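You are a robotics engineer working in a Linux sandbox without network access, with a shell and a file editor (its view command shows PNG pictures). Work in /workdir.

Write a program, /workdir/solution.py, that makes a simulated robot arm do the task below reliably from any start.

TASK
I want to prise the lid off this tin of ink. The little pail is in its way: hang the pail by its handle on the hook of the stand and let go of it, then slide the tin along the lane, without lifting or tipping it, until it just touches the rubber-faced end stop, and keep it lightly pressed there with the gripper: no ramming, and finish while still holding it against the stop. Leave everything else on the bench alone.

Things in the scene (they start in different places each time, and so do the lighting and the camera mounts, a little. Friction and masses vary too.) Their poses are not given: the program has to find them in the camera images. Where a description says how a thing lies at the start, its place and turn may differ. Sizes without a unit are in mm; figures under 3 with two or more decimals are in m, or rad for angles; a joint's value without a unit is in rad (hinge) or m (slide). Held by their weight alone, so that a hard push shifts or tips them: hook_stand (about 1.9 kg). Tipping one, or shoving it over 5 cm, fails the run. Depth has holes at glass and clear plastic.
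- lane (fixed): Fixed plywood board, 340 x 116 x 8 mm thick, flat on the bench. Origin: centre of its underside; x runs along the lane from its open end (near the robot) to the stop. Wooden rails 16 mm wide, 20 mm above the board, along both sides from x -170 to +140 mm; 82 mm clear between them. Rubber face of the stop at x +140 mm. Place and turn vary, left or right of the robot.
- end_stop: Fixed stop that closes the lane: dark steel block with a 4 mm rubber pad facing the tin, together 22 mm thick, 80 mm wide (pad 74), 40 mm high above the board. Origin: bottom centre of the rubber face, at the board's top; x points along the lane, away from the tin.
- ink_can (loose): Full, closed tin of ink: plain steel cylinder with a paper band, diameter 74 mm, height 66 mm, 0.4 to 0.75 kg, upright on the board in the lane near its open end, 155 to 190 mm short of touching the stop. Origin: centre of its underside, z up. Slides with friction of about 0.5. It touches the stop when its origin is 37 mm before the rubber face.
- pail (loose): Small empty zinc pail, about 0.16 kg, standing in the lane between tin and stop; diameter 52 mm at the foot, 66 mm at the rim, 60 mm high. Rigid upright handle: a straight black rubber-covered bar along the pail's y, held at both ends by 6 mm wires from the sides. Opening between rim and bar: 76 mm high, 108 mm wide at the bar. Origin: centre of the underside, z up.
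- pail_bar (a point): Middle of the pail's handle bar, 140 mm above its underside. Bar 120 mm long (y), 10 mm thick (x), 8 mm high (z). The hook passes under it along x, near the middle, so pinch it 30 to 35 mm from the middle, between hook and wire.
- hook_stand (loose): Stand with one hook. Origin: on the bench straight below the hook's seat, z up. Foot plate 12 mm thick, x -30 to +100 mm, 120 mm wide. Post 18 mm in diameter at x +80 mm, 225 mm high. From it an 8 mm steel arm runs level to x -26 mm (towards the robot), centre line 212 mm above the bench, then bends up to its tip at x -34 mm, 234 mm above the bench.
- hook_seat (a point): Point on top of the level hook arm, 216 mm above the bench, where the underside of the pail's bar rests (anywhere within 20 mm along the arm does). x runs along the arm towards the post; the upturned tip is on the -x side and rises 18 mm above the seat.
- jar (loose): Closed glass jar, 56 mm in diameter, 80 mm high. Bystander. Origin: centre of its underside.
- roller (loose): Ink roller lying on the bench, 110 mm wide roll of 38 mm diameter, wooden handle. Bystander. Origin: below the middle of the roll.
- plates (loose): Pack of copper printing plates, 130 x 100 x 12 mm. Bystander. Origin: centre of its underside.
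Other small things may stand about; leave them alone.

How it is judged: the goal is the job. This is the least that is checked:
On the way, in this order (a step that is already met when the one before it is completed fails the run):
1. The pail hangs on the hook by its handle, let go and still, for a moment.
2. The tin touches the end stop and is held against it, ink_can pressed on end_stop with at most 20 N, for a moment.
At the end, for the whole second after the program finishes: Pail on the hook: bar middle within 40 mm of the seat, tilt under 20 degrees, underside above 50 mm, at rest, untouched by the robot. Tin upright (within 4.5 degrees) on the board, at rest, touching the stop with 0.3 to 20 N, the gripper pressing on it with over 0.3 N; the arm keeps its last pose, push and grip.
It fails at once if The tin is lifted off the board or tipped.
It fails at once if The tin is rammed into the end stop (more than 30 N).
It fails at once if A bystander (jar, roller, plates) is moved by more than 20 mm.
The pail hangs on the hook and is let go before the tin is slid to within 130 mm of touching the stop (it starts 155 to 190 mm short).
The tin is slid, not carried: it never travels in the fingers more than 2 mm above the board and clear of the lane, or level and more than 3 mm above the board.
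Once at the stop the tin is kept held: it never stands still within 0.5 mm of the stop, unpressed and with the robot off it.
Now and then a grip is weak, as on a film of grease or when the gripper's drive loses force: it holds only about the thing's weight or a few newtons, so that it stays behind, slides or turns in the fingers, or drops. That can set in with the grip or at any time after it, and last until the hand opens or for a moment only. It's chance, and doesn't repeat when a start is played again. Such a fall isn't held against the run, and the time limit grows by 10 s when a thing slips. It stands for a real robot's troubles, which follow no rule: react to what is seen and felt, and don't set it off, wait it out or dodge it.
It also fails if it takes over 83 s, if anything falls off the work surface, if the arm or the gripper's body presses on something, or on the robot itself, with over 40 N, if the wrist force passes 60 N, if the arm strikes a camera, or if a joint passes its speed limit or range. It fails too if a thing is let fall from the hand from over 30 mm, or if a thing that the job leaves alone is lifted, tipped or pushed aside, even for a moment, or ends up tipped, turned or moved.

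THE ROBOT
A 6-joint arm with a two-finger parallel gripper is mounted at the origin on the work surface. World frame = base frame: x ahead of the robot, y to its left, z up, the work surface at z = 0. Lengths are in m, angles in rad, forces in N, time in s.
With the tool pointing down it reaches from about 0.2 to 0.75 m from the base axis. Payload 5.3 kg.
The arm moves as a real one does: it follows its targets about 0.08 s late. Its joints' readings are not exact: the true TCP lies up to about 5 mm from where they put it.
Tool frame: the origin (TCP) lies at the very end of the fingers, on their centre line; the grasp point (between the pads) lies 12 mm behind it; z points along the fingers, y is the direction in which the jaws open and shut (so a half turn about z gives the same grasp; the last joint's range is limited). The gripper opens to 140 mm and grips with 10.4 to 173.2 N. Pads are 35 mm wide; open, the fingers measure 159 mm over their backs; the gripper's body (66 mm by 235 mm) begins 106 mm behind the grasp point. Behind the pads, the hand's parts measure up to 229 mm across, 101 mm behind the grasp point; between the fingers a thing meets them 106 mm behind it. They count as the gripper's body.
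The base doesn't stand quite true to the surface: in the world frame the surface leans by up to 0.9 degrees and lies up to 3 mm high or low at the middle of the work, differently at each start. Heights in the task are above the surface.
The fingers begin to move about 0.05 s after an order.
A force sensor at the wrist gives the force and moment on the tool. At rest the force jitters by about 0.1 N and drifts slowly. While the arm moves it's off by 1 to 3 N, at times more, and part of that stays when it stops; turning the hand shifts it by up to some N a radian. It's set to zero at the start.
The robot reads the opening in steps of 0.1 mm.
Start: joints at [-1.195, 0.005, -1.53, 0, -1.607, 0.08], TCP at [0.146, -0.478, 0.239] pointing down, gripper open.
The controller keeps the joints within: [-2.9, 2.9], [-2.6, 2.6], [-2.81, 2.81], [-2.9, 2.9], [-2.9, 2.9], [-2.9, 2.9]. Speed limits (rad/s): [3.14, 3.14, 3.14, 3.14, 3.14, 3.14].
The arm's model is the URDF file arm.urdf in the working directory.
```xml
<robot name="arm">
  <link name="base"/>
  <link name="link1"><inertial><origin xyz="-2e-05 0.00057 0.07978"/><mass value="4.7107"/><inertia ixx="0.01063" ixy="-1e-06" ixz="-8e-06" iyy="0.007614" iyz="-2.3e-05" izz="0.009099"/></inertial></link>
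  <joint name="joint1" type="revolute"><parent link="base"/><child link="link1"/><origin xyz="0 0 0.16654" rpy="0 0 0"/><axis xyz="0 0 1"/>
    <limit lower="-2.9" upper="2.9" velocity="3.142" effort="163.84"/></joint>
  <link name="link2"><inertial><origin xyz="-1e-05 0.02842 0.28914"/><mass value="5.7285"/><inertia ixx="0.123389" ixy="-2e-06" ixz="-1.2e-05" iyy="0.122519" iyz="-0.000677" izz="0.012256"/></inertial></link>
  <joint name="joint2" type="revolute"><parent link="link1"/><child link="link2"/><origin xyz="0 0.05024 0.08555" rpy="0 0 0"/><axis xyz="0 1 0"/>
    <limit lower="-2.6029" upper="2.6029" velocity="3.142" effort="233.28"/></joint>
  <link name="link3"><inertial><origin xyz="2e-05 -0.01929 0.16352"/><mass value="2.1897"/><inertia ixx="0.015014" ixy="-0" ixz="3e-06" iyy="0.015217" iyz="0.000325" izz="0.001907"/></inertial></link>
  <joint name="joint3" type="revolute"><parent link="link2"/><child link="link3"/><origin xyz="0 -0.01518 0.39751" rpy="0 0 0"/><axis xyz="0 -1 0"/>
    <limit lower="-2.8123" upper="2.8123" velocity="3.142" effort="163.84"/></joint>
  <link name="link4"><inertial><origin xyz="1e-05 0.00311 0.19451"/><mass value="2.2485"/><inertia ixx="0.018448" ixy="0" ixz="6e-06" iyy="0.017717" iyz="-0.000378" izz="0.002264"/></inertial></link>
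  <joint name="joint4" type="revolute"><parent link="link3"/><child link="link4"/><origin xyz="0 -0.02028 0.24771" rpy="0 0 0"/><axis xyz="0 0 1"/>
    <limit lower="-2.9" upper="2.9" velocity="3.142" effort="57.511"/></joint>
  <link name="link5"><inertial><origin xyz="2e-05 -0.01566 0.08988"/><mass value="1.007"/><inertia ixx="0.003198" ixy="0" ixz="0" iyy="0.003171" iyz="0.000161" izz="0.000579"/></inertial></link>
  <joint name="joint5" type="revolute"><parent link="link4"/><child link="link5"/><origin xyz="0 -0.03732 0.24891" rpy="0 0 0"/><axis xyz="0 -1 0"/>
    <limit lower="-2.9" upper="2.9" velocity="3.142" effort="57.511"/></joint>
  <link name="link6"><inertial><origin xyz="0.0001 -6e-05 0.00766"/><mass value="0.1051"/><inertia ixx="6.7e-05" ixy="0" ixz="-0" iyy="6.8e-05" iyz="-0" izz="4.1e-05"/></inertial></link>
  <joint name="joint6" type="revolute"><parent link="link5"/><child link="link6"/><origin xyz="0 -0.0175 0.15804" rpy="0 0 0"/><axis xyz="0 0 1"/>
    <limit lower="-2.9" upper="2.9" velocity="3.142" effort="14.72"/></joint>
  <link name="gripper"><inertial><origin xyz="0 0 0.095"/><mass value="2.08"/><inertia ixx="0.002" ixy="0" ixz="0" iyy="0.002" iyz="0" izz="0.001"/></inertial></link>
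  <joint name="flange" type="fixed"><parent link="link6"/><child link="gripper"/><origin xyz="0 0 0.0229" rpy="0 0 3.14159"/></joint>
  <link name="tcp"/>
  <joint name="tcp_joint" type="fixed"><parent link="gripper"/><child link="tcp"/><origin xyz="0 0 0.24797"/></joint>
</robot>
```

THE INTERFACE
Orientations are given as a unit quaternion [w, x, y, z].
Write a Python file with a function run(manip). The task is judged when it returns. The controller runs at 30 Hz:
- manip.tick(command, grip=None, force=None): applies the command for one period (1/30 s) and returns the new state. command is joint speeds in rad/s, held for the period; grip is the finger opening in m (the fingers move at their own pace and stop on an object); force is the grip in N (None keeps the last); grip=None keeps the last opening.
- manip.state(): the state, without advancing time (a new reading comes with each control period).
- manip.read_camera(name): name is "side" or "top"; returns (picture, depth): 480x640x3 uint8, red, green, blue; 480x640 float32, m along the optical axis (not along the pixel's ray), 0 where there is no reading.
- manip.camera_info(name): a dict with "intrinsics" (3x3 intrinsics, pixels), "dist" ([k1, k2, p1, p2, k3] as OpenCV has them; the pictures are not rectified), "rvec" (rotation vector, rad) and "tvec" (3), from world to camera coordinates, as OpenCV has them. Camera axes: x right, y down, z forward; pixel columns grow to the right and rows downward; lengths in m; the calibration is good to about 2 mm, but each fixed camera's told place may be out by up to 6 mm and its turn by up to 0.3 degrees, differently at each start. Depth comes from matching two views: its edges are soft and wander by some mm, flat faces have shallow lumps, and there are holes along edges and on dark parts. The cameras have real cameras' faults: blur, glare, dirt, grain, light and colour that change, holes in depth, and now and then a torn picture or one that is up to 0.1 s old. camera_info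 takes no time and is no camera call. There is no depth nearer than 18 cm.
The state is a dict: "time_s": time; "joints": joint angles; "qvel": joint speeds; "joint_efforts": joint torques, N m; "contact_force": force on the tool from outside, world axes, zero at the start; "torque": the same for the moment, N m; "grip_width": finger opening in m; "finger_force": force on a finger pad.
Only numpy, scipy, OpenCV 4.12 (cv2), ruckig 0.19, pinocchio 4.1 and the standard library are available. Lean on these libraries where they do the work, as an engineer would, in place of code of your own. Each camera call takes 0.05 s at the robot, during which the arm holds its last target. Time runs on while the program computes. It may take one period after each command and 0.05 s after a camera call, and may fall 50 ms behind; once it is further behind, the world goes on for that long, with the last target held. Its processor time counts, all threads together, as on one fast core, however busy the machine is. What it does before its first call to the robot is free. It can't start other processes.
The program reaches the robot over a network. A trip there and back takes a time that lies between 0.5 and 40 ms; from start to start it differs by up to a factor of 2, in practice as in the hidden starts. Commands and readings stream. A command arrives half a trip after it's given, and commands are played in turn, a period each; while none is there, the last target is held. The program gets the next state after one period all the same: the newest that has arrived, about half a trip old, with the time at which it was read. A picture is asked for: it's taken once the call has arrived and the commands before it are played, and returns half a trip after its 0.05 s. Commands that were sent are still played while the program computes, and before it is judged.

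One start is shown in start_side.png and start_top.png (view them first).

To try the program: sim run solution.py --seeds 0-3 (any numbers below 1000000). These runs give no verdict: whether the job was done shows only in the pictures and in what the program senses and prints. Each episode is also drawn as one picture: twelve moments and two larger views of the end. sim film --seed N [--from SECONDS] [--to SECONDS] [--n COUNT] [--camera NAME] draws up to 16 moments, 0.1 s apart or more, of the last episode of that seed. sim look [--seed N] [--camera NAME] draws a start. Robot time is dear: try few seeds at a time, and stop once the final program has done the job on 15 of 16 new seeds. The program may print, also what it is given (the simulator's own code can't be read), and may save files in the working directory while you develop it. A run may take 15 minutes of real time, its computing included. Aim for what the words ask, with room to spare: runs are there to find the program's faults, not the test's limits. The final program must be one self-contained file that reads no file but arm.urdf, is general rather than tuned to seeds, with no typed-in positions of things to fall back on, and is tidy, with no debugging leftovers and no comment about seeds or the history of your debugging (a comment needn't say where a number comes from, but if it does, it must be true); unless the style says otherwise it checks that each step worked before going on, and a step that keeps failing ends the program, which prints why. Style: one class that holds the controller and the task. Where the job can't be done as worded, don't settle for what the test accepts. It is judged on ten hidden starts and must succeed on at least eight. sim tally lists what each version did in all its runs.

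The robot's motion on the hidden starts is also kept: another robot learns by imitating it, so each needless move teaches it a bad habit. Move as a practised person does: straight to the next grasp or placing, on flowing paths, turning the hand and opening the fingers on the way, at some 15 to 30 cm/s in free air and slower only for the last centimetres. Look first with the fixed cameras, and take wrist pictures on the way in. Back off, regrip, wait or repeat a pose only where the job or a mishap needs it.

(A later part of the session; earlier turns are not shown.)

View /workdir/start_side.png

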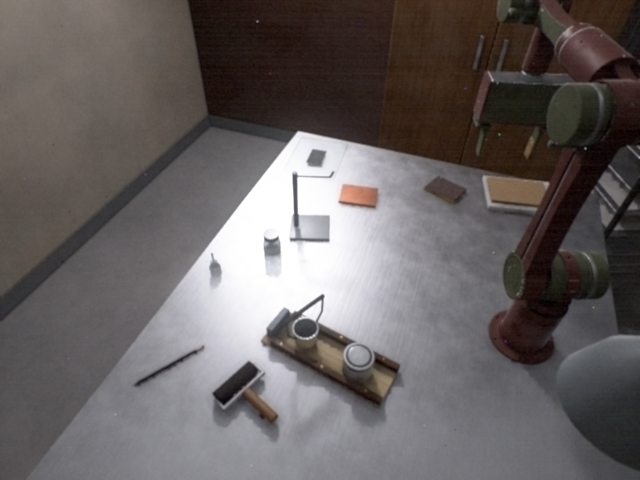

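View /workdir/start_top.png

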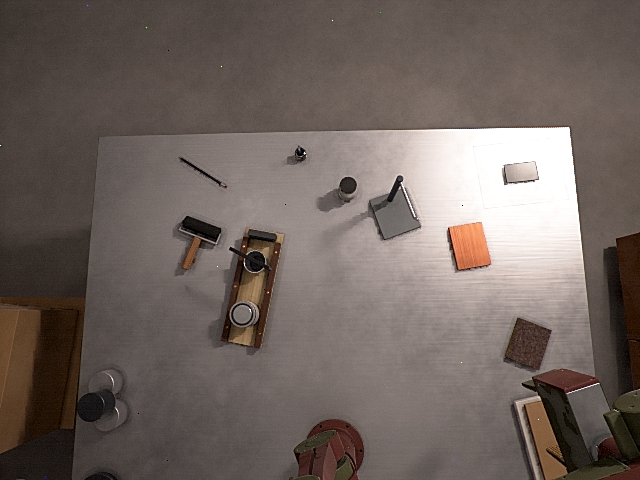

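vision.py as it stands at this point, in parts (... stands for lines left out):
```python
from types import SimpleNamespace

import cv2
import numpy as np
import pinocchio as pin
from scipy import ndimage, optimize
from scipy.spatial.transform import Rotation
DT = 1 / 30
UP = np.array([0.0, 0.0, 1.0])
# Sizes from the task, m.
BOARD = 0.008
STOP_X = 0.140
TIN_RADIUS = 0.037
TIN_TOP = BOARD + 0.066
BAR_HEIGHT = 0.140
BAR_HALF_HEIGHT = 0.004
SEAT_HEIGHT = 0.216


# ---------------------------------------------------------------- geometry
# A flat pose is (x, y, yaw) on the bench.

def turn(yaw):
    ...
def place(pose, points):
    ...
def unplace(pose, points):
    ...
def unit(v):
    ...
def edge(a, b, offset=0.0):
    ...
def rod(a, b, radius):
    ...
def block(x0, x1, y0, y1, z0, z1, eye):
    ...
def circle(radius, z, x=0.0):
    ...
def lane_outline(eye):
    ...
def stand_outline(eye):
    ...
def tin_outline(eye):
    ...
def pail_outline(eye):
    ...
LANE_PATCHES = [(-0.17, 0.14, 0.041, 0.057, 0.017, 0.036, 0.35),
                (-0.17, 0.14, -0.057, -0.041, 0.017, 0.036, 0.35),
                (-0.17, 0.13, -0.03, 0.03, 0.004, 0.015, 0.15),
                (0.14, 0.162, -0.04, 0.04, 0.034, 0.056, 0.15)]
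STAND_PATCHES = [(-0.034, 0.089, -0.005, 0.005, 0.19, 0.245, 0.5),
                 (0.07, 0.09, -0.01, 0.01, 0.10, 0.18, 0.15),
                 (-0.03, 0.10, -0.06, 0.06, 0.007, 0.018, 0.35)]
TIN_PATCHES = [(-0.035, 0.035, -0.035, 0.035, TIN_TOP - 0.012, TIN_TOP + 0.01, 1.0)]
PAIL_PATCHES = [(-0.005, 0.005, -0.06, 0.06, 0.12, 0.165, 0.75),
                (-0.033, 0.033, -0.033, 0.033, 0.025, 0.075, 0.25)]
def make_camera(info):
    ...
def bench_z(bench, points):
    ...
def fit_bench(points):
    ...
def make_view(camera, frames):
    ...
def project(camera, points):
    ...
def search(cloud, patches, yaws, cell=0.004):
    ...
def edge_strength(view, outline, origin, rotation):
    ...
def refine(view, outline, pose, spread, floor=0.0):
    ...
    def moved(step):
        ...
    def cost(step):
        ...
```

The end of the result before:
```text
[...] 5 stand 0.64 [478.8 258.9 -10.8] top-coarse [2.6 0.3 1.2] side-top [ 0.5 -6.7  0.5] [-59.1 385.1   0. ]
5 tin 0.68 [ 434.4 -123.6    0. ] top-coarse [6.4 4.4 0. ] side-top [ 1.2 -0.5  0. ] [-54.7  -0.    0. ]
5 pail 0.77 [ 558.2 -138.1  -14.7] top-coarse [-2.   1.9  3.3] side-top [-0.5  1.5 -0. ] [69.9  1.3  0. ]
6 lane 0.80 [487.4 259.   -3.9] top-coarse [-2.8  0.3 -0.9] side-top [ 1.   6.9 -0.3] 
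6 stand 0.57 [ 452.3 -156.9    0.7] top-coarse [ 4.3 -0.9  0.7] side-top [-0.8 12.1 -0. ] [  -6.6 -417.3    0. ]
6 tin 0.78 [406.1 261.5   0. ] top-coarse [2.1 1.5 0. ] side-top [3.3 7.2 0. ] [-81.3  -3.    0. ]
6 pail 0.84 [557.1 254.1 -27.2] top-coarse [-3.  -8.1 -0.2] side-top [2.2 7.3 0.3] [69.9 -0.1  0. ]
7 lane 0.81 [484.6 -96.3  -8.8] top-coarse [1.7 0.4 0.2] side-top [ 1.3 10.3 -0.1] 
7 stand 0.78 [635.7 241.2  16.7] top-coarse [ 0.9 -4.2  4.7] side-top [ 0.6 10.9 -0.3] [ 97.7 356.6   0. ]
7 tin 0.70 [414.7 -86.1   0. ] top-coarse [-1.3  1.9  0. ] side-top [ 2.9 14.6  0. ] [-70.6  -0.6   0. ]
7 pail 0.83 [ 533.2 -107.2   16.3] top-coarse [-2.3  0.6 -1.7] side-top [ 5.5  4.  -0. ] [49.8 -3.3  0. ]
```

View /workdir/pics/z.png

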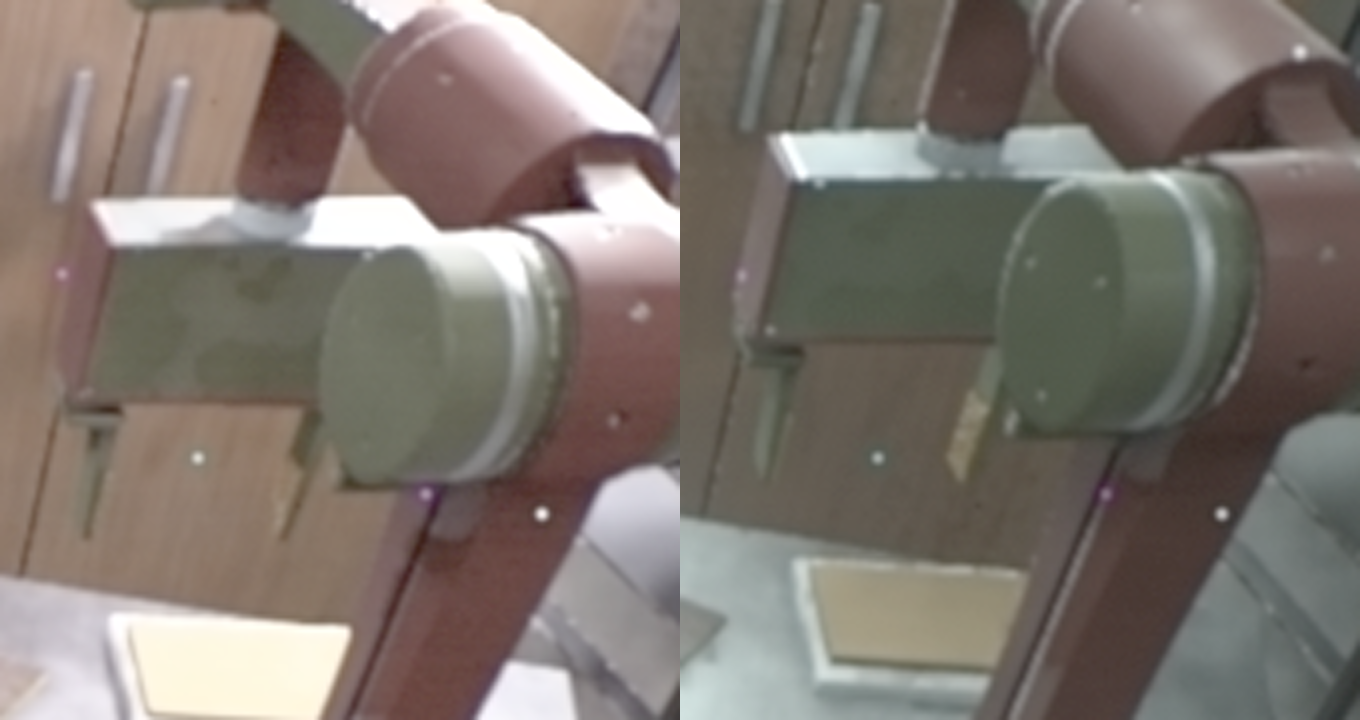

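```bash
cd /workdir; cat > ctl.py <<'E'


# ---------------------------------------------------------------- paths

def hand(yaw, lean=0.0):
    """Tool pointing down, jaws along `yaw`, fingertips leading that way by `lean`."""
    down = np.array([[0.0, 1, 0], [1, 0, 0], [0, 0, -1]])
    return turn(yaw) @ Rotation.from_euler("y", -lean).as_matrix() @ down


def via(position, rotation, speed=FAST, blend=0.0):
    """A waypoint, the speed on the way to it, and how far from it its corner may be rounded."""
    return SimpleNamespace(position=np.array(position), rotation=rotation, speed=speed, blend=blend)


def plan(waypoints):
    """Tool poses, one a period, that flow from rest through the waypoints to rest."""
    first = waypoints[0].rotation
    knots = np.array([np.r_[w.position, TURN_RADIUS * pin.log3(w.rotation @ first.T)] for w in waypoints])
    lengths = np.maximum(np.linalg.norm(np.diff(knots, axis=0), axis=1), 1e-5)
    headings = np.diff(knots, axis=0) / lengths[:, None]
    ends = np.r_[0, np.cumsum(lengths)]
    s = np.linspace(0, ends[-1], int(ends[-1] / 0.001) + 5)
    path = np.stack([np.interp(s, ends, k) for k in knots.T], 1)
    for i in range(1, len(knots) - 1):
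        r = max(min(waypoints[i].blend, lengths[i - 1], lengths[i]), 1e-5)
        path += np.outer(np.maximum(r - abs(s - ends[i]), 0) ** 2 / (4 * r), headings[i] - headings[i - 1])
    ds = s[1]
    bend = np.linalg.norm(np.diff(path, 2, axis=0), axis=1) / ds ** 2
    speed = np.array([w.speed for w in waypoints])[np.searchsorted(ends, s[1:-1])]
    speed = np.r_[0, np.minimum(speed, np.sqrt(ACCELERATION / (bend + 1e-6))), 0]
    for order in (range(len(s)), range(len(s) - 1, -1, -1)):
        for before, i in zip(order, order[1:]):
            speed[i] = min(speed[i], (speed[before] ** 2 + 2 * ACCELERATION * ds) ** 0.5)
    times = np.r_[0, np.cumsum(2 * ds / (speed[1:] + speed[:-1]))]
    ticks = np.arange(0, times[-1] + 2 * DT, DT)
    path = ndimage.uniform_filter1d(np.stack([np.interp(ticks, times, p) for p in path.T], 1), 3, 0, mode="nearest")
    return [(p[:3], pin.exp3(p[3:] / TURN_RADIUS) @ first) for p in path]


# ---------------------------------------------------------------- the robot and its job

class InkTinJob:
    def __init__(self, manip):
        self.model = pin.buildModelFromUrdf("arm.urdf")
        self.data = self.model.createData()
        self.tcp = self.model.getFrameId("tcp")
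        self.manip = manip
        self.cameras = {name: make_camera(manip.camera_info(name)) for name in ("top", "side")}
        self.state = manip.state()
        self.joints = np.array(self.state["joints"])
        self.position, self.rotation = self.tool_pose(self.joints)
        self.opening, self.grip_force = self.state["grip_width"], GRIP_FORCE
        self.forces = deque([self.state["contact_force"]], maxlen=60)

    # ---- controller

    def tool_pose(self, joints):
        pin.framesForwardKinematics(self.model, self.data, np.asarray(joints))
        pose = self.data.oMf[self.tcp]
        return pose.translation.copy(), pose.rotation.copy()

    def solve(self, position, rotation, joints):
        for _ in range(20):
            p, r = self.tool_pose(joints)
            error = np.r_[position - p, pin.log3(rotation @ r.T)]
            if np.linalg.norm(error) < 1e-6:
                return joints
            jacobian = pin.computeFrameJacobian(self.model, self.data, joints, self.tcp, pin.LOCAL_WORLD_ALIGNED)
            joints = joints + jacobian.T @ np.linalg.solve(jacobian @ jacobian.T + 1e-6 * np.eye(6), error)
        raise RuntimeError("a pose is out of reach")

    def step(self, position, rotation):
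        joints = self.solve(position, rotation, self.joints)
        self.state = self.manip.tick((joints - self.joints) / DT, grip=self.opening, force=self.grip_force)
        self.joints, self.position, self.rotation = joints, position, rotation
        self.forces.append(self.state["contact_force"])

    def hold(self, periods):
        for _ in range(periods):
            self.step(self.position, self.rotation)

    def move(self, waypoints, until=lambda: False):
        for pose in plan([via(self.position, self.rotation)] + waypoints):
            self.step(*pose)
            if until():
                return True
        return False

    def force(self, count=1, ago=0):
        return np.mean(list(self.forces)[::-1][ago:ago + count], axis=0)

    def world(self, pose, point):
        point = place(pose, point)
        return point + bench_z(self.bench, point) * UP

    def look(self, name, count):
        return make_view(self.cameras[name], [self.manip.read_camera(name) for _ in range(count)])

    def survey(self):
        top, side = self.look("top", 5), self.look("side", 3)
        yaws = np.radians(np.arange(-90, 90, 3))
        lane = refine(top, lane_outline, search(top.cloud, LANE_PATCHES, yaws)[0], (0.006, 0.006, 0.03))
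        stand = refine(top, stand_outline, search(top.cloud, STAND_PATCHES, yaws)[0], (0.007, 0.007, 0.07))
        local = unplace(lane, top.cloud)
        inside = top.cloud[(abs(local[:, 0]) < 0.17) & (abs(local[:, 1]) < 0.08)]
        tin = refine(top, tin_outline, search(inside, TIN_PATCHES, [0])[0], (0.005, 0.005))
        pail = refine(top, pail_outline, search(inside, PAIL_PATCHES, yaws)[0], (0.007, 0.007, 0.06), BOARD)
        things = [(lane_outline, lane, 0), (stand_outline, stand, 0), (tin_outline, tin, 0), (pail_outline, pail, BOARD)]
        shift = np.median([refine(side, o, p, (0.01, 0.01), floor) - p for o, p, floor in things], axis=0)
        self.lane, self.stand, self.tin, self.pail = (p + 0.4 * shift for _, p, _ in things)
        self.bench = (top.camera.bench + side.camera.bench) / 2
        self.bench[2] -= 0.5 * bench_z(self.bench, (lane + stand) / 2)

    def run(self):
        self.survey()
        self.mark('go')
        self.opening = 0.05
        R = hand(self.pail[2])
        g = self.world(self.pail, [0, -0.033, BOARD + BAR_HEIGHT - 0.014])
        self.move([via(g + 0.13 * UP, R, blend=0.09), via(g + 0.025 * UP, R), via(g, R, 0.1)])
        self.hold(2)
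        self.mark('close', True)
        self.opening = 0
        self.hold(20)
        self.mark('lift', True)
        H = hand(self.stand[2])
        z = SEAT_HEIGHT + 0.004 - 0.014
        y = np.sign(unplace(self.stand, g)[1])
        at = lambda x, y, dz: self.world(self.stand, [x, y - 0.033, z + dz])
        self.move([via(g + 0.115 * UP, R, blend=0.05), via(at(-0.095, 0.05 * y, 0.045), H, blend=0.05), via(at(-0.08, 0, 0.045), H, blend=0.03),
                   via(at(0.003, 0, 0.045), H, 0.15, 0.02), via(at(0.003, 0, 0.012), H, 0.1)])
        self.hold(5)
        self.mark('lower', True)
        f0 = self.force(3)[2]
        self.move([via(at(0.003, 0, -0.012), H, 0.015)], lambda: self.force()[2] > f0 + 2)
        self.mark('touch')
        self.hold(10)
        self.mark('open', True)
        self.opening = 0.045
        self.hold(15)
        self.mark('leave', True)
        P = hand(self.lane[2], 0.35)
        t = unplace(self.lane, place(self.tin, [0, 0, 0]))
        at = lambda x, dz=0: self.world(self.lane, [x - 0.041, 0, BOARD + 0.02 + dz])
        z0 = self.position[2]
        def shut():
            if self.position[2] > z0 + 0.04: self.opening = 0
        self.move([via(self.position + 0.07 * UP, H, blend=0.035), via(at(t[0] - 0.03, 0.24), P, blend=0.12), via(at(t[0] - 0.022), P, 0.25, 0.01), via(at(t[0] + 0.008), P, 0.04), via(at(0.103 - 0.014), P, 0.1)], shut)
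        self.mark('creep')
        self.move([via(at(0.103 - 0.011), P, 0.006)])
        f0 = self.force(5)
        u = turn(self.lane[2])[:, 0]
        self.move([via(at(0.103 + 0.015), P, 0.005)], lambda: (f0 - self.force()) @ u > 4)
        self.mark('stop')
        print('x', unplace(self.lane, self.position)[0] + 0.041)
        self.hold(45)
        self.mark('end', True)


def run(manip):
    InkTinJob(manip).run()
E
sed -i 's/^from types import SimpleNamespace/from collections import deque\nfrom types import SimpleNamespace/; s/^SEAT_HEIGHT = 0.216/&\n\nFAST = 0.30\nACCELERATION = 0.9\nTURN_RADIUS = 0.2\nGRIP_FORCE = 50.0/' vision.py
cat > dbg.py <<'E'

import pickle
def run(manip):
    L=[];M=[];F=[]
    j=InkTinJob(manip)
    st=j.step
    def step(*a):
        st(*a);L.append(dict(j.state,cmd=j.position,p=j.tool_pose(j.state['joints'])[0],q=j.joints))
    j.step=step
    def mark(n,pic=False):
        M.append((n,len(L)))
        if pic:F.append((n,j.position,{c:manip.read_camera(c) for c in j.cameras}))
    j.mark=mark
    try: j.run()
    finally:
        pickle.dump((L,M,F,{c:(v.info,v.bench) for c,v in j.cameras.items()},j.lane,j.stand),open('data/r%.5f.pkl'%abs(j.cameras['top'].info['tvec'][0]),'wb'))
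        print([(n,round(L[min(i,len(L)-1)]['time_s'],2)) for n,i in M])
E
cat vision.py ctl.py dbg.py > try.py; time sim run try.py --seeds 0-1; ls pics data
```

```text
seed 0: ran (20.92 s, 0.32 s of it while the program computed)
  peaks (forces smoothed over 0.04 s; joint_speed as a share of its limit): {'wrist_N': 11.83, 'joint_speed': 0.4}
  printed:
    x 0.09779988260666758
    [('go', 0.78), ('close', 5.06), ('lift', 5.83), ('lower', 8.71), ('touch', 9.68), ('open', 10.12), ('leave', 10.73), ('creep', 15.93), ('stop', 18.03), ('end', 19.5)]
seed 1: ran (20.79 s, 0.32 s of it while the program computed)
  peaks (forces smoothed over 0.04 s; joint_speed as a share of its limit): {'wrist_N': 10.06, 'joint_speed': 0.4}
  printed:
    x 0.09846593542058417
    [('go', 0.78), ('close', 4.68), ('lift', 5.46), ('lower', 8.8), ('touch', 9.27), ('open', 9.71), ('leave', 10.32), ('creep', 15.68), ('stop', 17.92), ('end', 19.38)]
seed 0 drawn, picture: /workdir/pics/film_10_0.png
seed 1 drawn, picture: /workdir/pics/film_10_1.png
2 run
data:
r0.00913.pkl
r0.01386.pkl
s0.pkl
s1.pkl
s2.pkl
s3.pkl
s4.pkl
s5.pkl
s6.pkl
s7.pkl

pics:
all_side.png
all_top.png
f0.png
f1.png
film_10_0.png
film_10_1.png
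o.png
z.png

real	0m20.613s
user	0m0.012s
sys	0m0.020s
```

View /workdir/pics/film_10_0.png

```bash
cd /workdir; cat > lg.py <<'E'
import pickle,sys,numpy as np,cv2
def plot(f):
    L,M=pickle.load(open(f,'rb'))[:2]
    g=lambda k:np.array([l[k] for l in L]).reshape(len(L),-1)
    W=1500;rows=[];t=g('time_s')[:,0];X=(t/t[-1]*(W-60)+50)
    for n,y in (('F',g('contact_force')),('T',g('torque')),('w mm,finger',np.c_[np.minimum(g('grip_width')*1e3,60),g('finger_force')]),('p',g('p'))):
        im=np.full((220,W,3),255,np.uint8);lo,hi=y.min(),y.max()
        if n=='T':lo,hi=max(lo,-.7),min(hi,.7)
        Y=lambda v:210-(v-lo)/(hi-lo)*200
        for v in np.linspace(lo,hi,7):cv2.line(im,(50,int(Y(v))),(W,int(Y(v))),(225,)*3);cv2.putText(im,'%.2f'%v,(0,int(Y(v))+4),0,.4,(0,0,0))
        for m,i in M:x=int(X[min(i,len(L)-1)]);cv2.line(im,(x,0),(x,220),(180,)*3);cv2.putText(im,m,(x,12),0,.4,(0,0,0))
        for c,k in zip(((0,0,255),(0,160,0),(255,0,0)),y.T):cv2.polylines(im,[np.c_[X,Y(k)].astype(np.int32)],False,c,1,cv2.LINE_AA)
        cv2.putText(im,n,(60,30),0,.6,(0,0,0));rows.append(im)
    for s in range(int(t[-1])):cv2.putText(rows[-1],str(s),(int(s/t[-1]*(W-60)+50),218),0,.4,(0,0,0))
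    return np.vstack(rows)
cv2.imwrite('pics/lg.png',np.vstack([plot(f) for f in sys.argv[1:]]))
E
python3 lg.py data/r0.00913.pkl data/r0.01386.pkl
python3 - <<'E'
import pickle,numpy as np
np.set_printoptions(precision=2,suppress=True)
L,M=pickle.load(open('data/r0.00913.pkl','rb'))[:2];M=dict(M)
for n,a,b in (('close',0,20),('touch',-8,10),('stop',-10,12)):
  print(n)
  for l in L[M[n]+a:M[n]+b]:print(l['cmd']*1e3,(l['p']-l['cmd'])*1e3,l['contact_force'],l['torque'],round(l['grip_width'],4),round(l['finger_force'],1))
E
```

View /workdir/pics/lg.png

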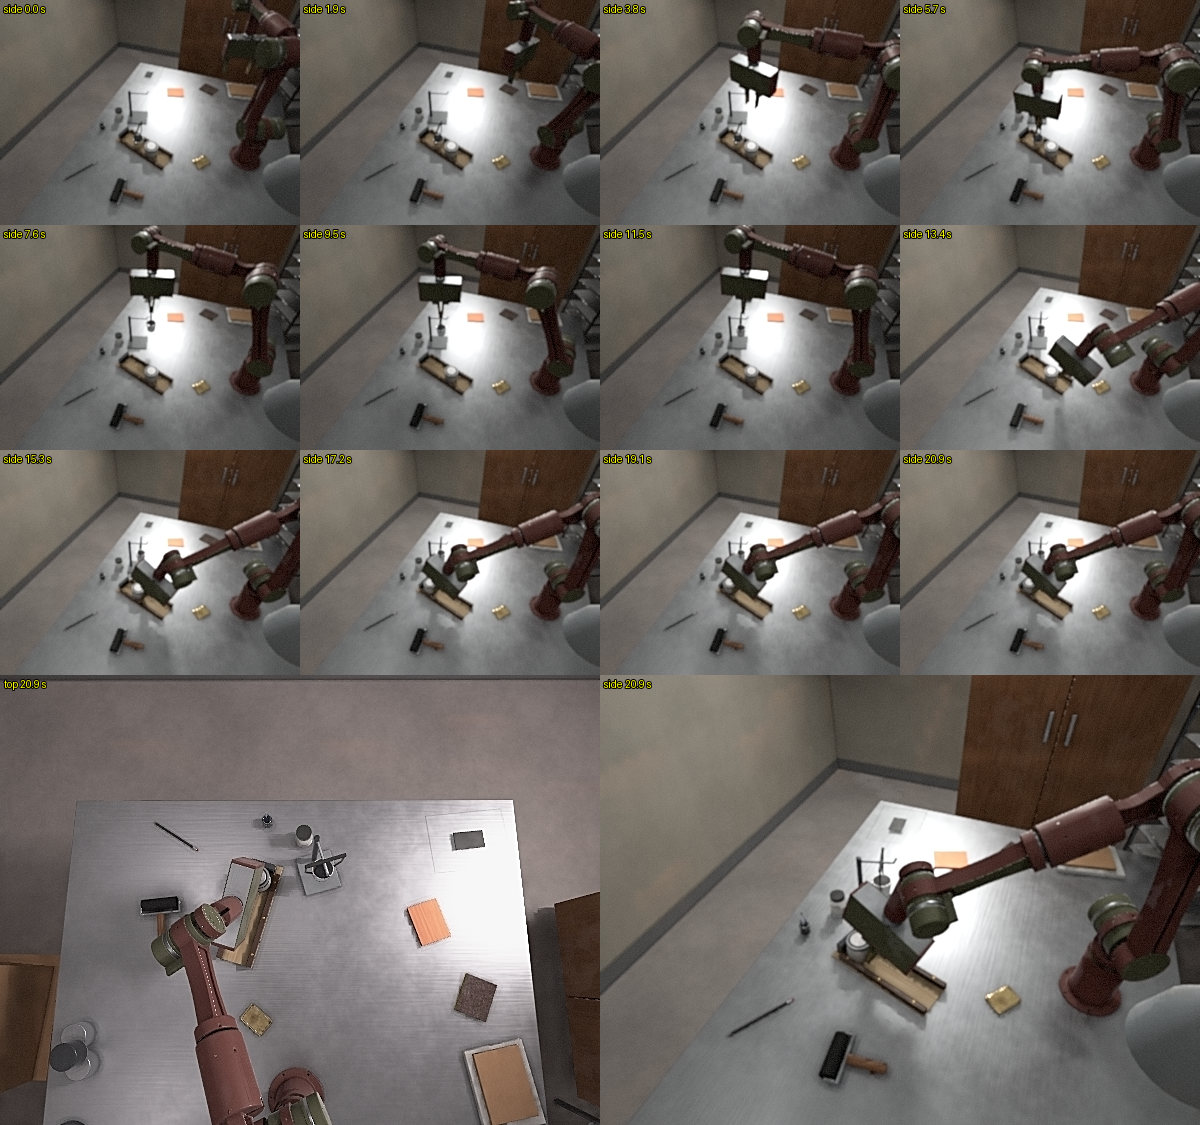

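```text
close
[599.9  102.78 134.75] [0.34 0.03 0.91] [ -4.74 -13.96  -0.25] [-0.48  0.16  0.13] 0.0499 0.0
[599.9  102.78 134.75] [0.33 0.15 0.85] [ -4.79 -13.9   -0.37] [-0.48  0.17  0.14] 0.0496 0.0
[599.9  102.78 134.75] [0.34 0.22 0.8 ] [ -5.   -13.99  -0.28] [-0.46  0.18  0.14] 0.0451 0.0
[599.9  102.78 134.75] [0.33 0.28 0.76] [ -4.98 -14.1   -0.39] [-0.48  0.18  0.14] 0.0378 0.0
[599.9  102.78 134.75] [0.34 0.31 0.72] [ -4.86 -14.16  -0.11] [-0.49  0.18  0.14] 0.0292 0.0
[599.9  102.78 134.75] [0.35 0.35 0.69] [ -4.79 -14.07  -0.12] [-0.49  0.15  0.14] 0.0199 0.0
[599.9  102.78 134.75] [0.33 0.37 0.66] [ -5.03 -14.07   0.18] [-0.5   0.11  0.15] 0.0106 0.6
[599.9  102.78 134.75] [0.33 0.38 0.62] [ -2.87 -13.95  -2.78] [-0.56 -0.21  0.12] 0.0094 50.0
[599.9  102.78 134.75] [0.34 0.38 0.66] [ -4.06 -13.8   -1.55] [-0.51  0.11  0.15] 0.0094 50.0
[599.9  102.78 134.75] [0.32 0.39 0.65] [ -4.76 -14.15  -1.56] [-0.56  0.17  0.13] 0.0094 49.9
[599.9  102.78 134.75] [0.31 0.39 0.63] [ -4.71 -13.77  -1.82] [-0.51  0.14  0.15] 0.0094 49.9
[599.9  102.78 134.75] [0.32 0.38 0.63] [ -4.72 -13.99  -1.8 ] [-0.51  0.15  0.14] 0.0094 49.9
[599.9  102.78 134.75] [0.31 0.39 0.63] [ -4.9  -14.18  -1.92] [-0.52  0.18  0.14] 0.0094 49.9
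[599.9  102.78 134.75] [0.32 0.38 0.64] [ -4.64 -13.99  -1.68] [-0.51  0.16  0.14] 0.0094 49.9
[599.9  102.78 134.75] [0.31 0.4  0.63] [ -4.84 -14.14  -1.91] [-0.54  0.17  0.14] 0.0094 49.9
[599.9  102.78 134.75] [0.32 0.4  0.64] [ -4.72 -14.04  -1.8 ] [-0.53  0.17  0.13] 0.0094 49.9
[599.9  102.78 134.75] [0.3  0.38 0.61] [ -4.93 -14.01  -1.89] [-0.52  0.19  0.14] 0.0094 49.9
[599.9  102.78 134.75] [0.31 0.38 0.63] [ -4.86 -13.94  -1.86] [-0.52  0.16  0.14] 0.0094 49.9
[599.9  102.78 134.75] [0.32 0.4  0.64] [ -4.69 -14.02  -1.88] [-0.53  0.17  0.13] 0.0094 49.9
[599.9  102.78 134.75] [0.3  0.4  0.62] [ -4.86 -14.09  -1.9 ] [-0.54  0.16  0.14] 0.0094 49.9
touch
[ 675.44 -116.89  206.62] [ 0.25 -0.07  1.7 ] [ -2.87 -14.64  -1.62] [-0.54  0.09  0.14] 0.0094 49.9
[ 675.44 -116.89  206.12] [ 0.25 -0.07  1.73] [ -2.95 -14.55  -1.58] [-0.53  0.09  0.15] 0.0094 49.9
[ 675.44 -116.89  205.62] [ 0.25 -0.06  1.77] [ -2.65 -14.83  -1.78] [-0.55  0.09  0.14] 0.0094 49.9
[ 675.44 -116.89  205.12] [ 0.24 -0.07  1.77] [ -2.71 -14.66  -2.02] [-0.55  0.08  0.12] 0.0094 49.9
[ 675.44 -116.89  204.62] [ 0.25 -0.06  1.8 ] [ -2.61 -14.74  -2.09] [-0.56  0.09  0.14] 0.0094 49.9
[ 675.44 -116.89  204.12] [ 0.27 -0.07  1.8 ] [ -2.71 -14.72  -1.91] [-0.54  0.1   0.13] 0.0094 49.9
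[ 675.44 -116.89  203.62] [ 0.25 -0.05  1.8 ] [ -2.54 -14.87  -1.55] [-0.54  0.09  0.15] 0.0094 49.9
[ 675.44 -116.89  203.12] [ 0.27 -0.07  1.83] [ -2.63 -15.1    1.09] [-0.47  0.15  0.15] 0.0094 49.9
[ 675.44 -116.89  203.12] [ 0.3  -0.08  1.61] [ -3.42 -15.05   3.52] [-0.4   0.31  0.16] 0.0094 49.9
[ 675.44 -116.89  203.12] [ 0.33 -0.07  1.53] [ -3.72 -14.91   3.88] [-0.38  0.37  0.15] 0.0094 49.9
[ 675.44 -116.89  203.12] [ 0.35 -0.09  1.53] [ -3.96 -14.89   3.9 ] [-0.36  0.41  0.18] 0.0094 49.9
[ 675.44 -116.89  203.12] [ 0.36 -0.1   1.56] [ -3.94 -14.94   3.95] [-0.37  0.42  0.19] 0.0094 49.9
[ 675.44 -116.89  203.12] [ 0.37 -0.09  1.56] [ -3.98 -14.96   4.1 ] [-0.37  0.44  0.17] 0.0094 49.9
[ 675.44 -116.89  203.12] [ 0.37 -0.1   1.52] [ -3.97 -14.96   4.42] [-0.35  0.44  0.18] 0.0094 49.9
[ 675.44 -116.89  203.12] [ 0.37 -0.09  1.51] [ -4.03 -14.87   4.53] [-0.34  0.45  0.18] 0.0094 49.9
[ 675.44 -116.89  203.12] [ 0.37 -0.11  1.49] [ -4.1  -14.94   4.82] [-0.35  0.45  0.17] 0.0094 49.9
[ 675.44 -116.89  203.12] [ 0.38 -0.1   1.48] [ -4.04 -14.88   4.95] [-0.34  0.47  0.17] 0.0094 49.9
[ 675.44 -116.89  203.12] [ 0.37 -0.1   1.46] [ -4.18 -14.94   5.21] [-0.34  0.48  0.19] 0.0094 49.9
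stop
[617.47 130.93  28.99] [-0.06  0.18  0.57] [ -8.44 -12.3   -0.23] [-0.13  1.35 -0.04] 0.0004 1.0
[617.63 130.88  28.99] [-0.06  0.18  0.58] [ -8.41 -12.18  -0.28] [-0.12  1.35 -0.03] 0.0004 1.0
[617.79 130.83  28.98] [-0.07  0.17  0.57] [ -8.51 -12.2   -0.18] [-0.12  1.35 -0.04] 0.0004 1.0
[617.95 130.78  28.98] [-0.08  0.16  0.56] [ -8.35 -12.07   0.  ] [-0.13  1.34 -0.05] 0.0004 1.0
[618.11 130.73  28.98] [-0.1   0.16  0.54] [ -8.39 -12.03  -0.09] [-0.12  1.34 -0.03] 0.0004 1.0
[618.27 130.69  28.98] [-0.03  0.2   0.57] [ -8.86 -12.52  -0.09] [-0.21  1.45 -0.08] 0.0004 1.1
[618.43 130.64  28.98] [0.17 0.32 0.58] [ -7.85 -12.21  -0.59] [-0.2   1.31 -0.07] 0.0004 0.8
[618.59 130.59  28.98] [0.17 0.35 0.57] [-10.08 -12.19   0.84] [-0.17  1.75 -0.11] 0.0004 1.9
[618.75 130.54  28.98] [0.08 0.39 0.51] [-11.41 -12.09   2.06] [-0.19  1.94 -0.14] 0.0004 2.5
[618.91 130.49  28.98] [-0.    0.45  0.48] [-12.9  -11.99   3.16] [-0.22  2.23 -0.19] 0.0004 3.2
[618.91 130.49  28.98] [0.07 0.46 0.46] [-14.44 -12.1    4.41] [-0.25  2.52 -0.24] 0.0004 4.0
[618.91 130.49  28.98] [0.12 0.48 0.44] [-15.5  -12.03   5.36] [-0.31  2.7  -0.29] 0.0004 4.5
[618.91 130.49  28.98] [0.15 0.5  0.44] [-15.82 -12.35   5.56] [-0.35  2.76 -0.31] 0.0004 4.7
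[618.91 130.49  28.98] [0.16 0.51 0.45] [-15.89 -12.34   5.58] [-0.36  2.77 -0.32] 0.0004 4.7
[618.91 130.49  28.98] [0.16 0.5  0.44] [-15.87 -12.27   5.55] [-0.37  2.77 -0.32] 0.0004 4.7
[618.91 130.49  28.98] [0.15 0.5  0.44] [-15.9  -12.34   5.52] [-0.37  2.77 -0.31] 0.0004 4.7
[618.91 130.49  28.98] [0.14 0.5  0.43] [-15.9  -12.46   5.6 ] [-0.35  2.78 -0.31] 0.0004 4.7
[618.91 130.49  28.98] [0.15 0.5  0.43] [-15.91 -12.31   5.51] [-0.36  2.78 -0.32] 0.0004 4.7
[618.91 130.49  28.98] [0.15 0.5  0.44] [-15.78 -12.42   5.55] [-0.37  2.77 -0.31] 0.0004 4.7
[618.91 130.49  28.98] [0.15 0.5  0.43] [-15.82 -12.46   5.46] [-0.36  2.78 -0.31] 0.0004 4.7
[618.91 130.49  28.98] [0.15 0.5  0.44] [-15.95 -12.4    5.58] [-0.36  2.76 -0.31] 0.0004 4.7
[618.91 130.49  28.98] [0.16 0.51 0.44] [-15.81 -12.39   5.49] [-0.37  2.77 -0.32] 0.0004 4.7
```

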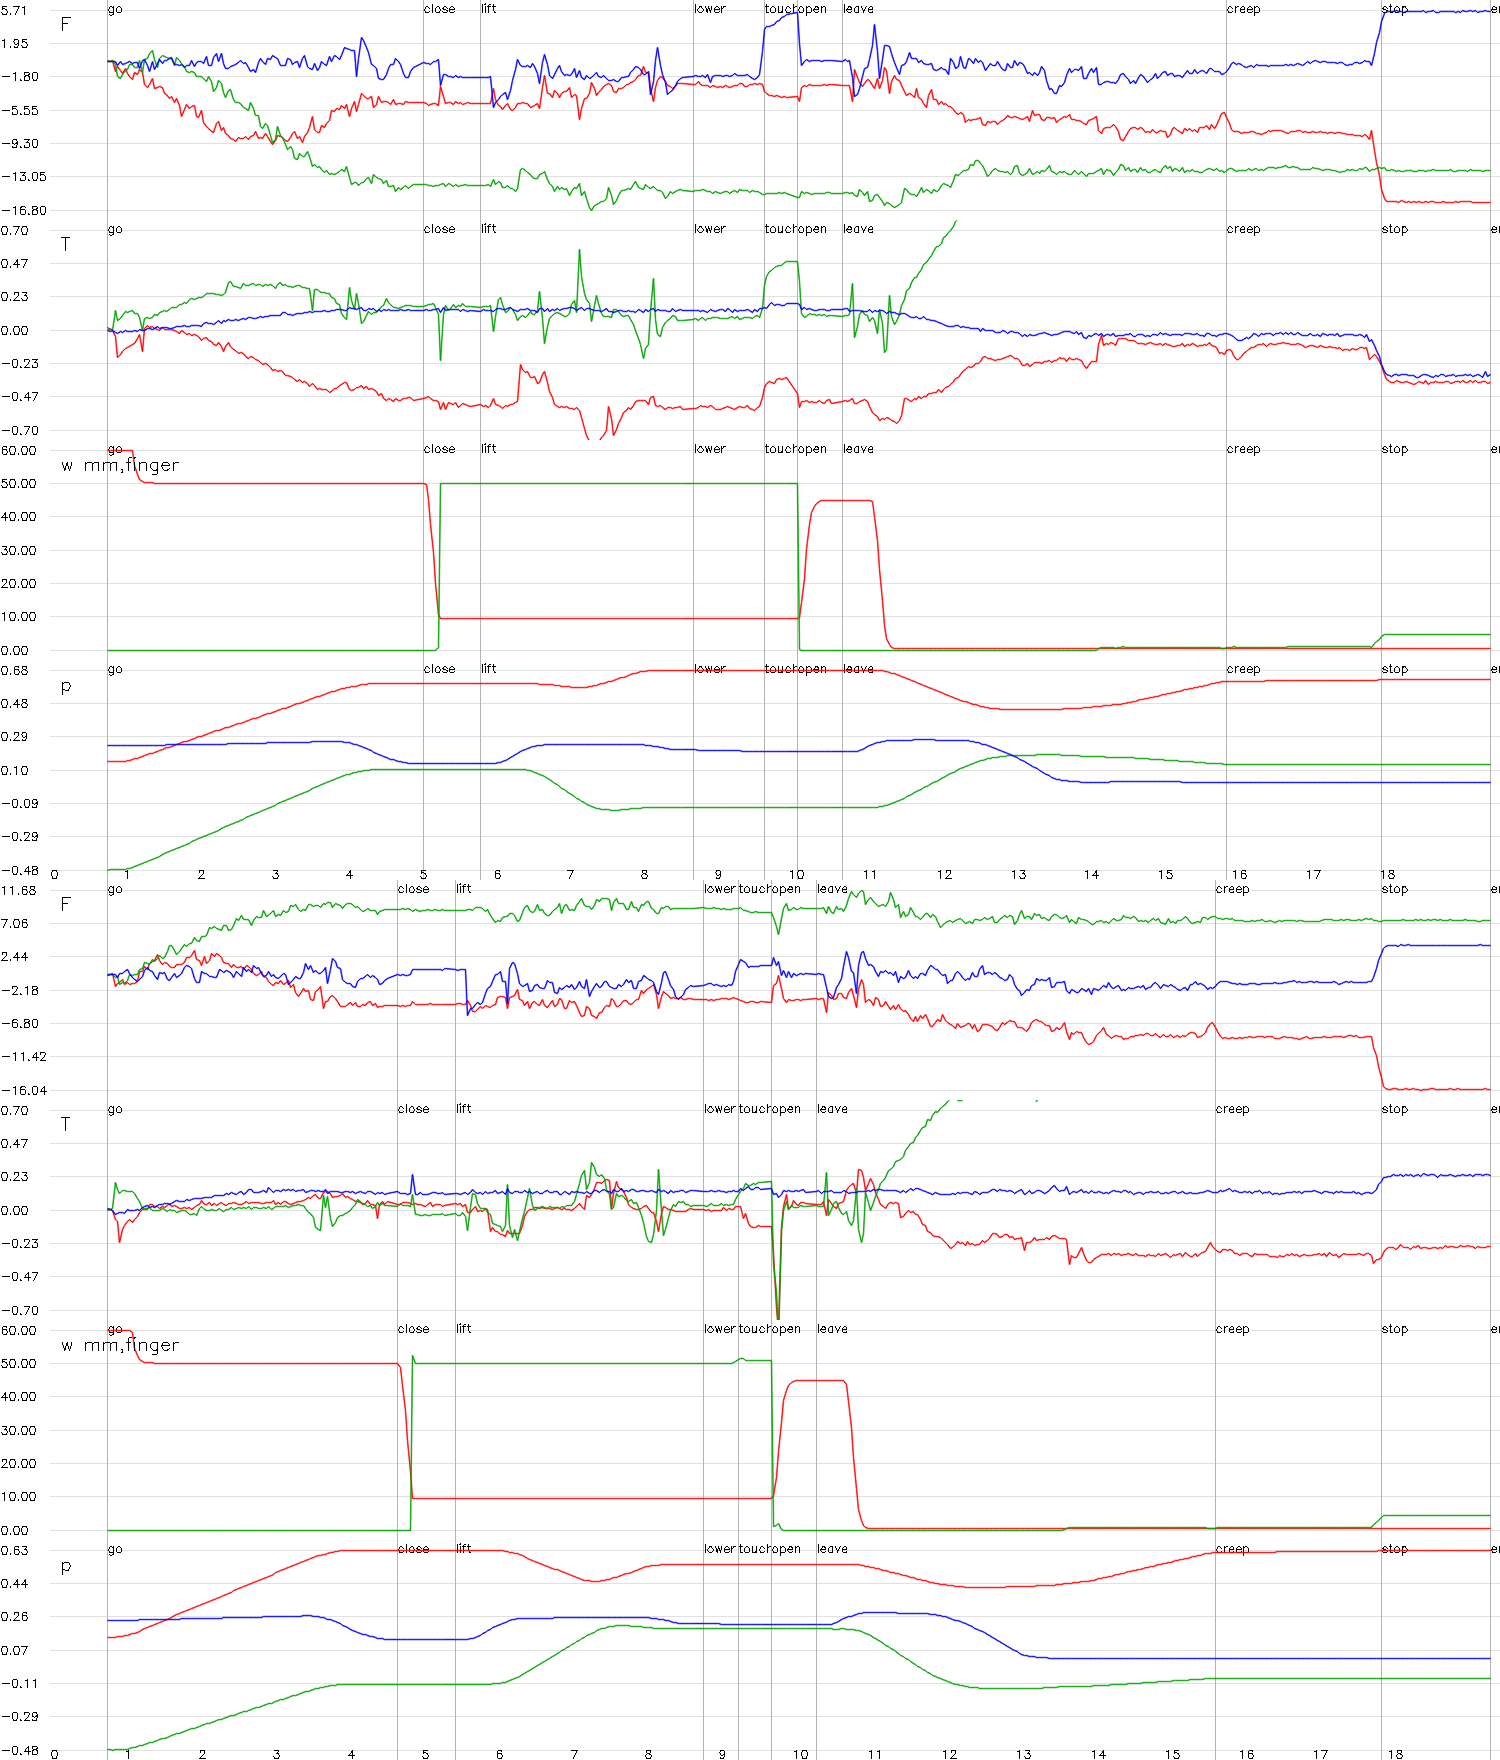

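```bash
cd /workdir; cat > sn.py <<'E'
import pickle,sys,numpy as np,cv2
rows=[]
for f in sys.argv[1:]:
    L,M,F,C=pickle.load(open(f,'rb'))[:4]
    for c in C:
        i=C[c][0];r=[]
        for n,p,fr in F:
            u=cv2.projectPoints((p-[0,0,.04])[None],i['rvec'],i['tvec'],i['intrinsics'],i['dist'])[0].ravel();z=3
            im=cv2.warpAffine(fr[c][0][...,::-1].copy(),np.array([[z,0,150-z*u[0]],[0,z,150-z*u[1]]]),(300,300),flags=cv2.INTER_CUBIC)
            im=(255*(im/255)**.7).astype(np.uint8);cv2.putText(im,n,(5,15),0,.5,(0,255,255));r.append(im)
        rows.append(np.hstack(r))
cv2.imwrite('pics/sn.png',np.vstack(rows))
E
python3 sn.py data/r0.00913.pkl data/r0.01386.pkl
python3 - <<'E'
import pickle,numpy as np
np.set_printoptions(precision=2,suppress=True)
L,M=pickle.load(open('data/r0.01386.pkl','rb'))[:2];M=dict(M)
for l in L[M['touch']-6:M['leave']]:print(l['cmd']*1e3,l['contact_force'],l['torque'],round(l['grip_width'],4),round(l['finger_force'],1))
E
sim film --seed 1 --from 9.5 --to 14 --n 16 --camera side
```

View /workdir/pics/sn.png

```text
[548.75 190.97 215.85] [-3.32  9.16 -1.62] [0.01 0.03 0.13] 0.0094 50.0
[548.75 190.97 215.35] [-3.37  8.94 -1.66] [-0.    0.04  0.12] 0.0094 50.0
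[548.75 190.97 214.85] [-3.45  9.04 -1.47] [0.01 0.03 0.13] 0.0094 50.0
[548.75 190.97 214.35] [-3.39  8.92 -1.54] [0.   0.04 0.13] 0.0094 50.0
[548.75 190.97 213.85] [-3.2   9.16 -1.01] [0.01 0.04 0.13] 0.0094 50.2
[548.75 190.97 213.35] [-3.31  9.12  0.34] [0.02 0.07 0.13] 0.0094 50.6
[548.75 190.97 213.35] [-3.52  9.17  1.33] [0.02 0.11 0.13] 0.0094 51.1
[548.75 190.97 213.35] [-3.57  9.19  2.03] [0.02 0.13 0.15] 0.0094 51.3
[548.75 190.97 213.35] [-3.76  8.84  1.83] [-0.06  0.15  0.14] 0.0094 51.4
[548.75 190.97 213.35] [-3.91  8.83  1.68] [-0.03  0.19  0.15] 0.0094 51.0
[548.75 190.97 213.35] [-3.96  8.75  0.93] [-0.1   0.17  0.16] 0.0094 50.9
[548.75 190.97 213.35] [-3.84  8.6   1.03] [-0.12  0.17  0.14] 0.0094 50.9
[548.75 190.97 213.35] [-3.83  8.61  1.05] [-0.12  0.18  0.14] 0.0094 50.9
[548.75 190.97 213.35] [-3.85  8.64  1.04] [-0.12  0.18  0.16] 0.0094 50.9
[548.75 190.97 213.35] [-3.93  8.57  1.09] [-0.11  0.19  0.16] 0.0094 50.9
[548.75 190.97 213.35] [-3.83  8.52  1.18] [-0.12  0.19  0.15] 0.0094 50.9
[548.75 190.97 213.35] [-3.87  8.58  1.23] [-0.11  0.2   0.15] 0.0094 50.9
[548.75 190.97 213.35] [-1.5   7.84  2.32] [-0.31 -0.38  0.11] 0.0105 1.1
[548.75 190.97 213.35] [-1.23  6.63  1.28] [-0.69 -0.58  0.11] 0.0159 1.4
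[548.75 190.97 213.35] [-0.14  5.5   1.83] [-0.84 -0.89  0.09] 0.0235 1.9
[548.75 190.97 213.35] [-2.02  7.68 -0.14] [-0.13 -0.14  0.11] 0.0324 0.0
[548.75 190.97 213.35] [-3.36  9.06  0.59] [ 0.03 -0.    0.13] 0.0388 0.0
[548.75 190.97 213.35] [-3.91  9.75 -0.51] [0.11 0.06 0.13] 0.0418 0.0
[548.75 190.97 213.35] [-3.45  8.91  0.33] [0.01 0.   0.14] 0.0435 0.0
[548.75 190.97 213.35] [-3.58  9.01 -0.43] [0.02 0.03 0.13] 0.0442 0.0
[548.75 190.97 213.35] [-3.57  9.32  0.08] [0.07 0.02 0.13] 0.0447 0.0
[548.75 190.97 213.35] [-3.46  9.   -0.2 ] [0.04 0.02 0.14] 0.0448 0.0
[548.75 190.97 213.35] [-3.44  9.01 -0.04] [0.03 0.02 0.13] 0.0448 0.0
[548.75 190.97 213.35] [-3.61  9.21  0.18] [0.05 0.03 0.13] 0.045 0.0
[548.75 190.97 213.35] [-3.48  9.06 -0.09] [0.05 0.02 0.14] 0.045 0.0
[548.75 190.97 213.35] [-3.44  9.13  0.14] [0.04 0.02 0.12] 0.045 0.0
picture: /workdir/pics/part_0_1.png
```

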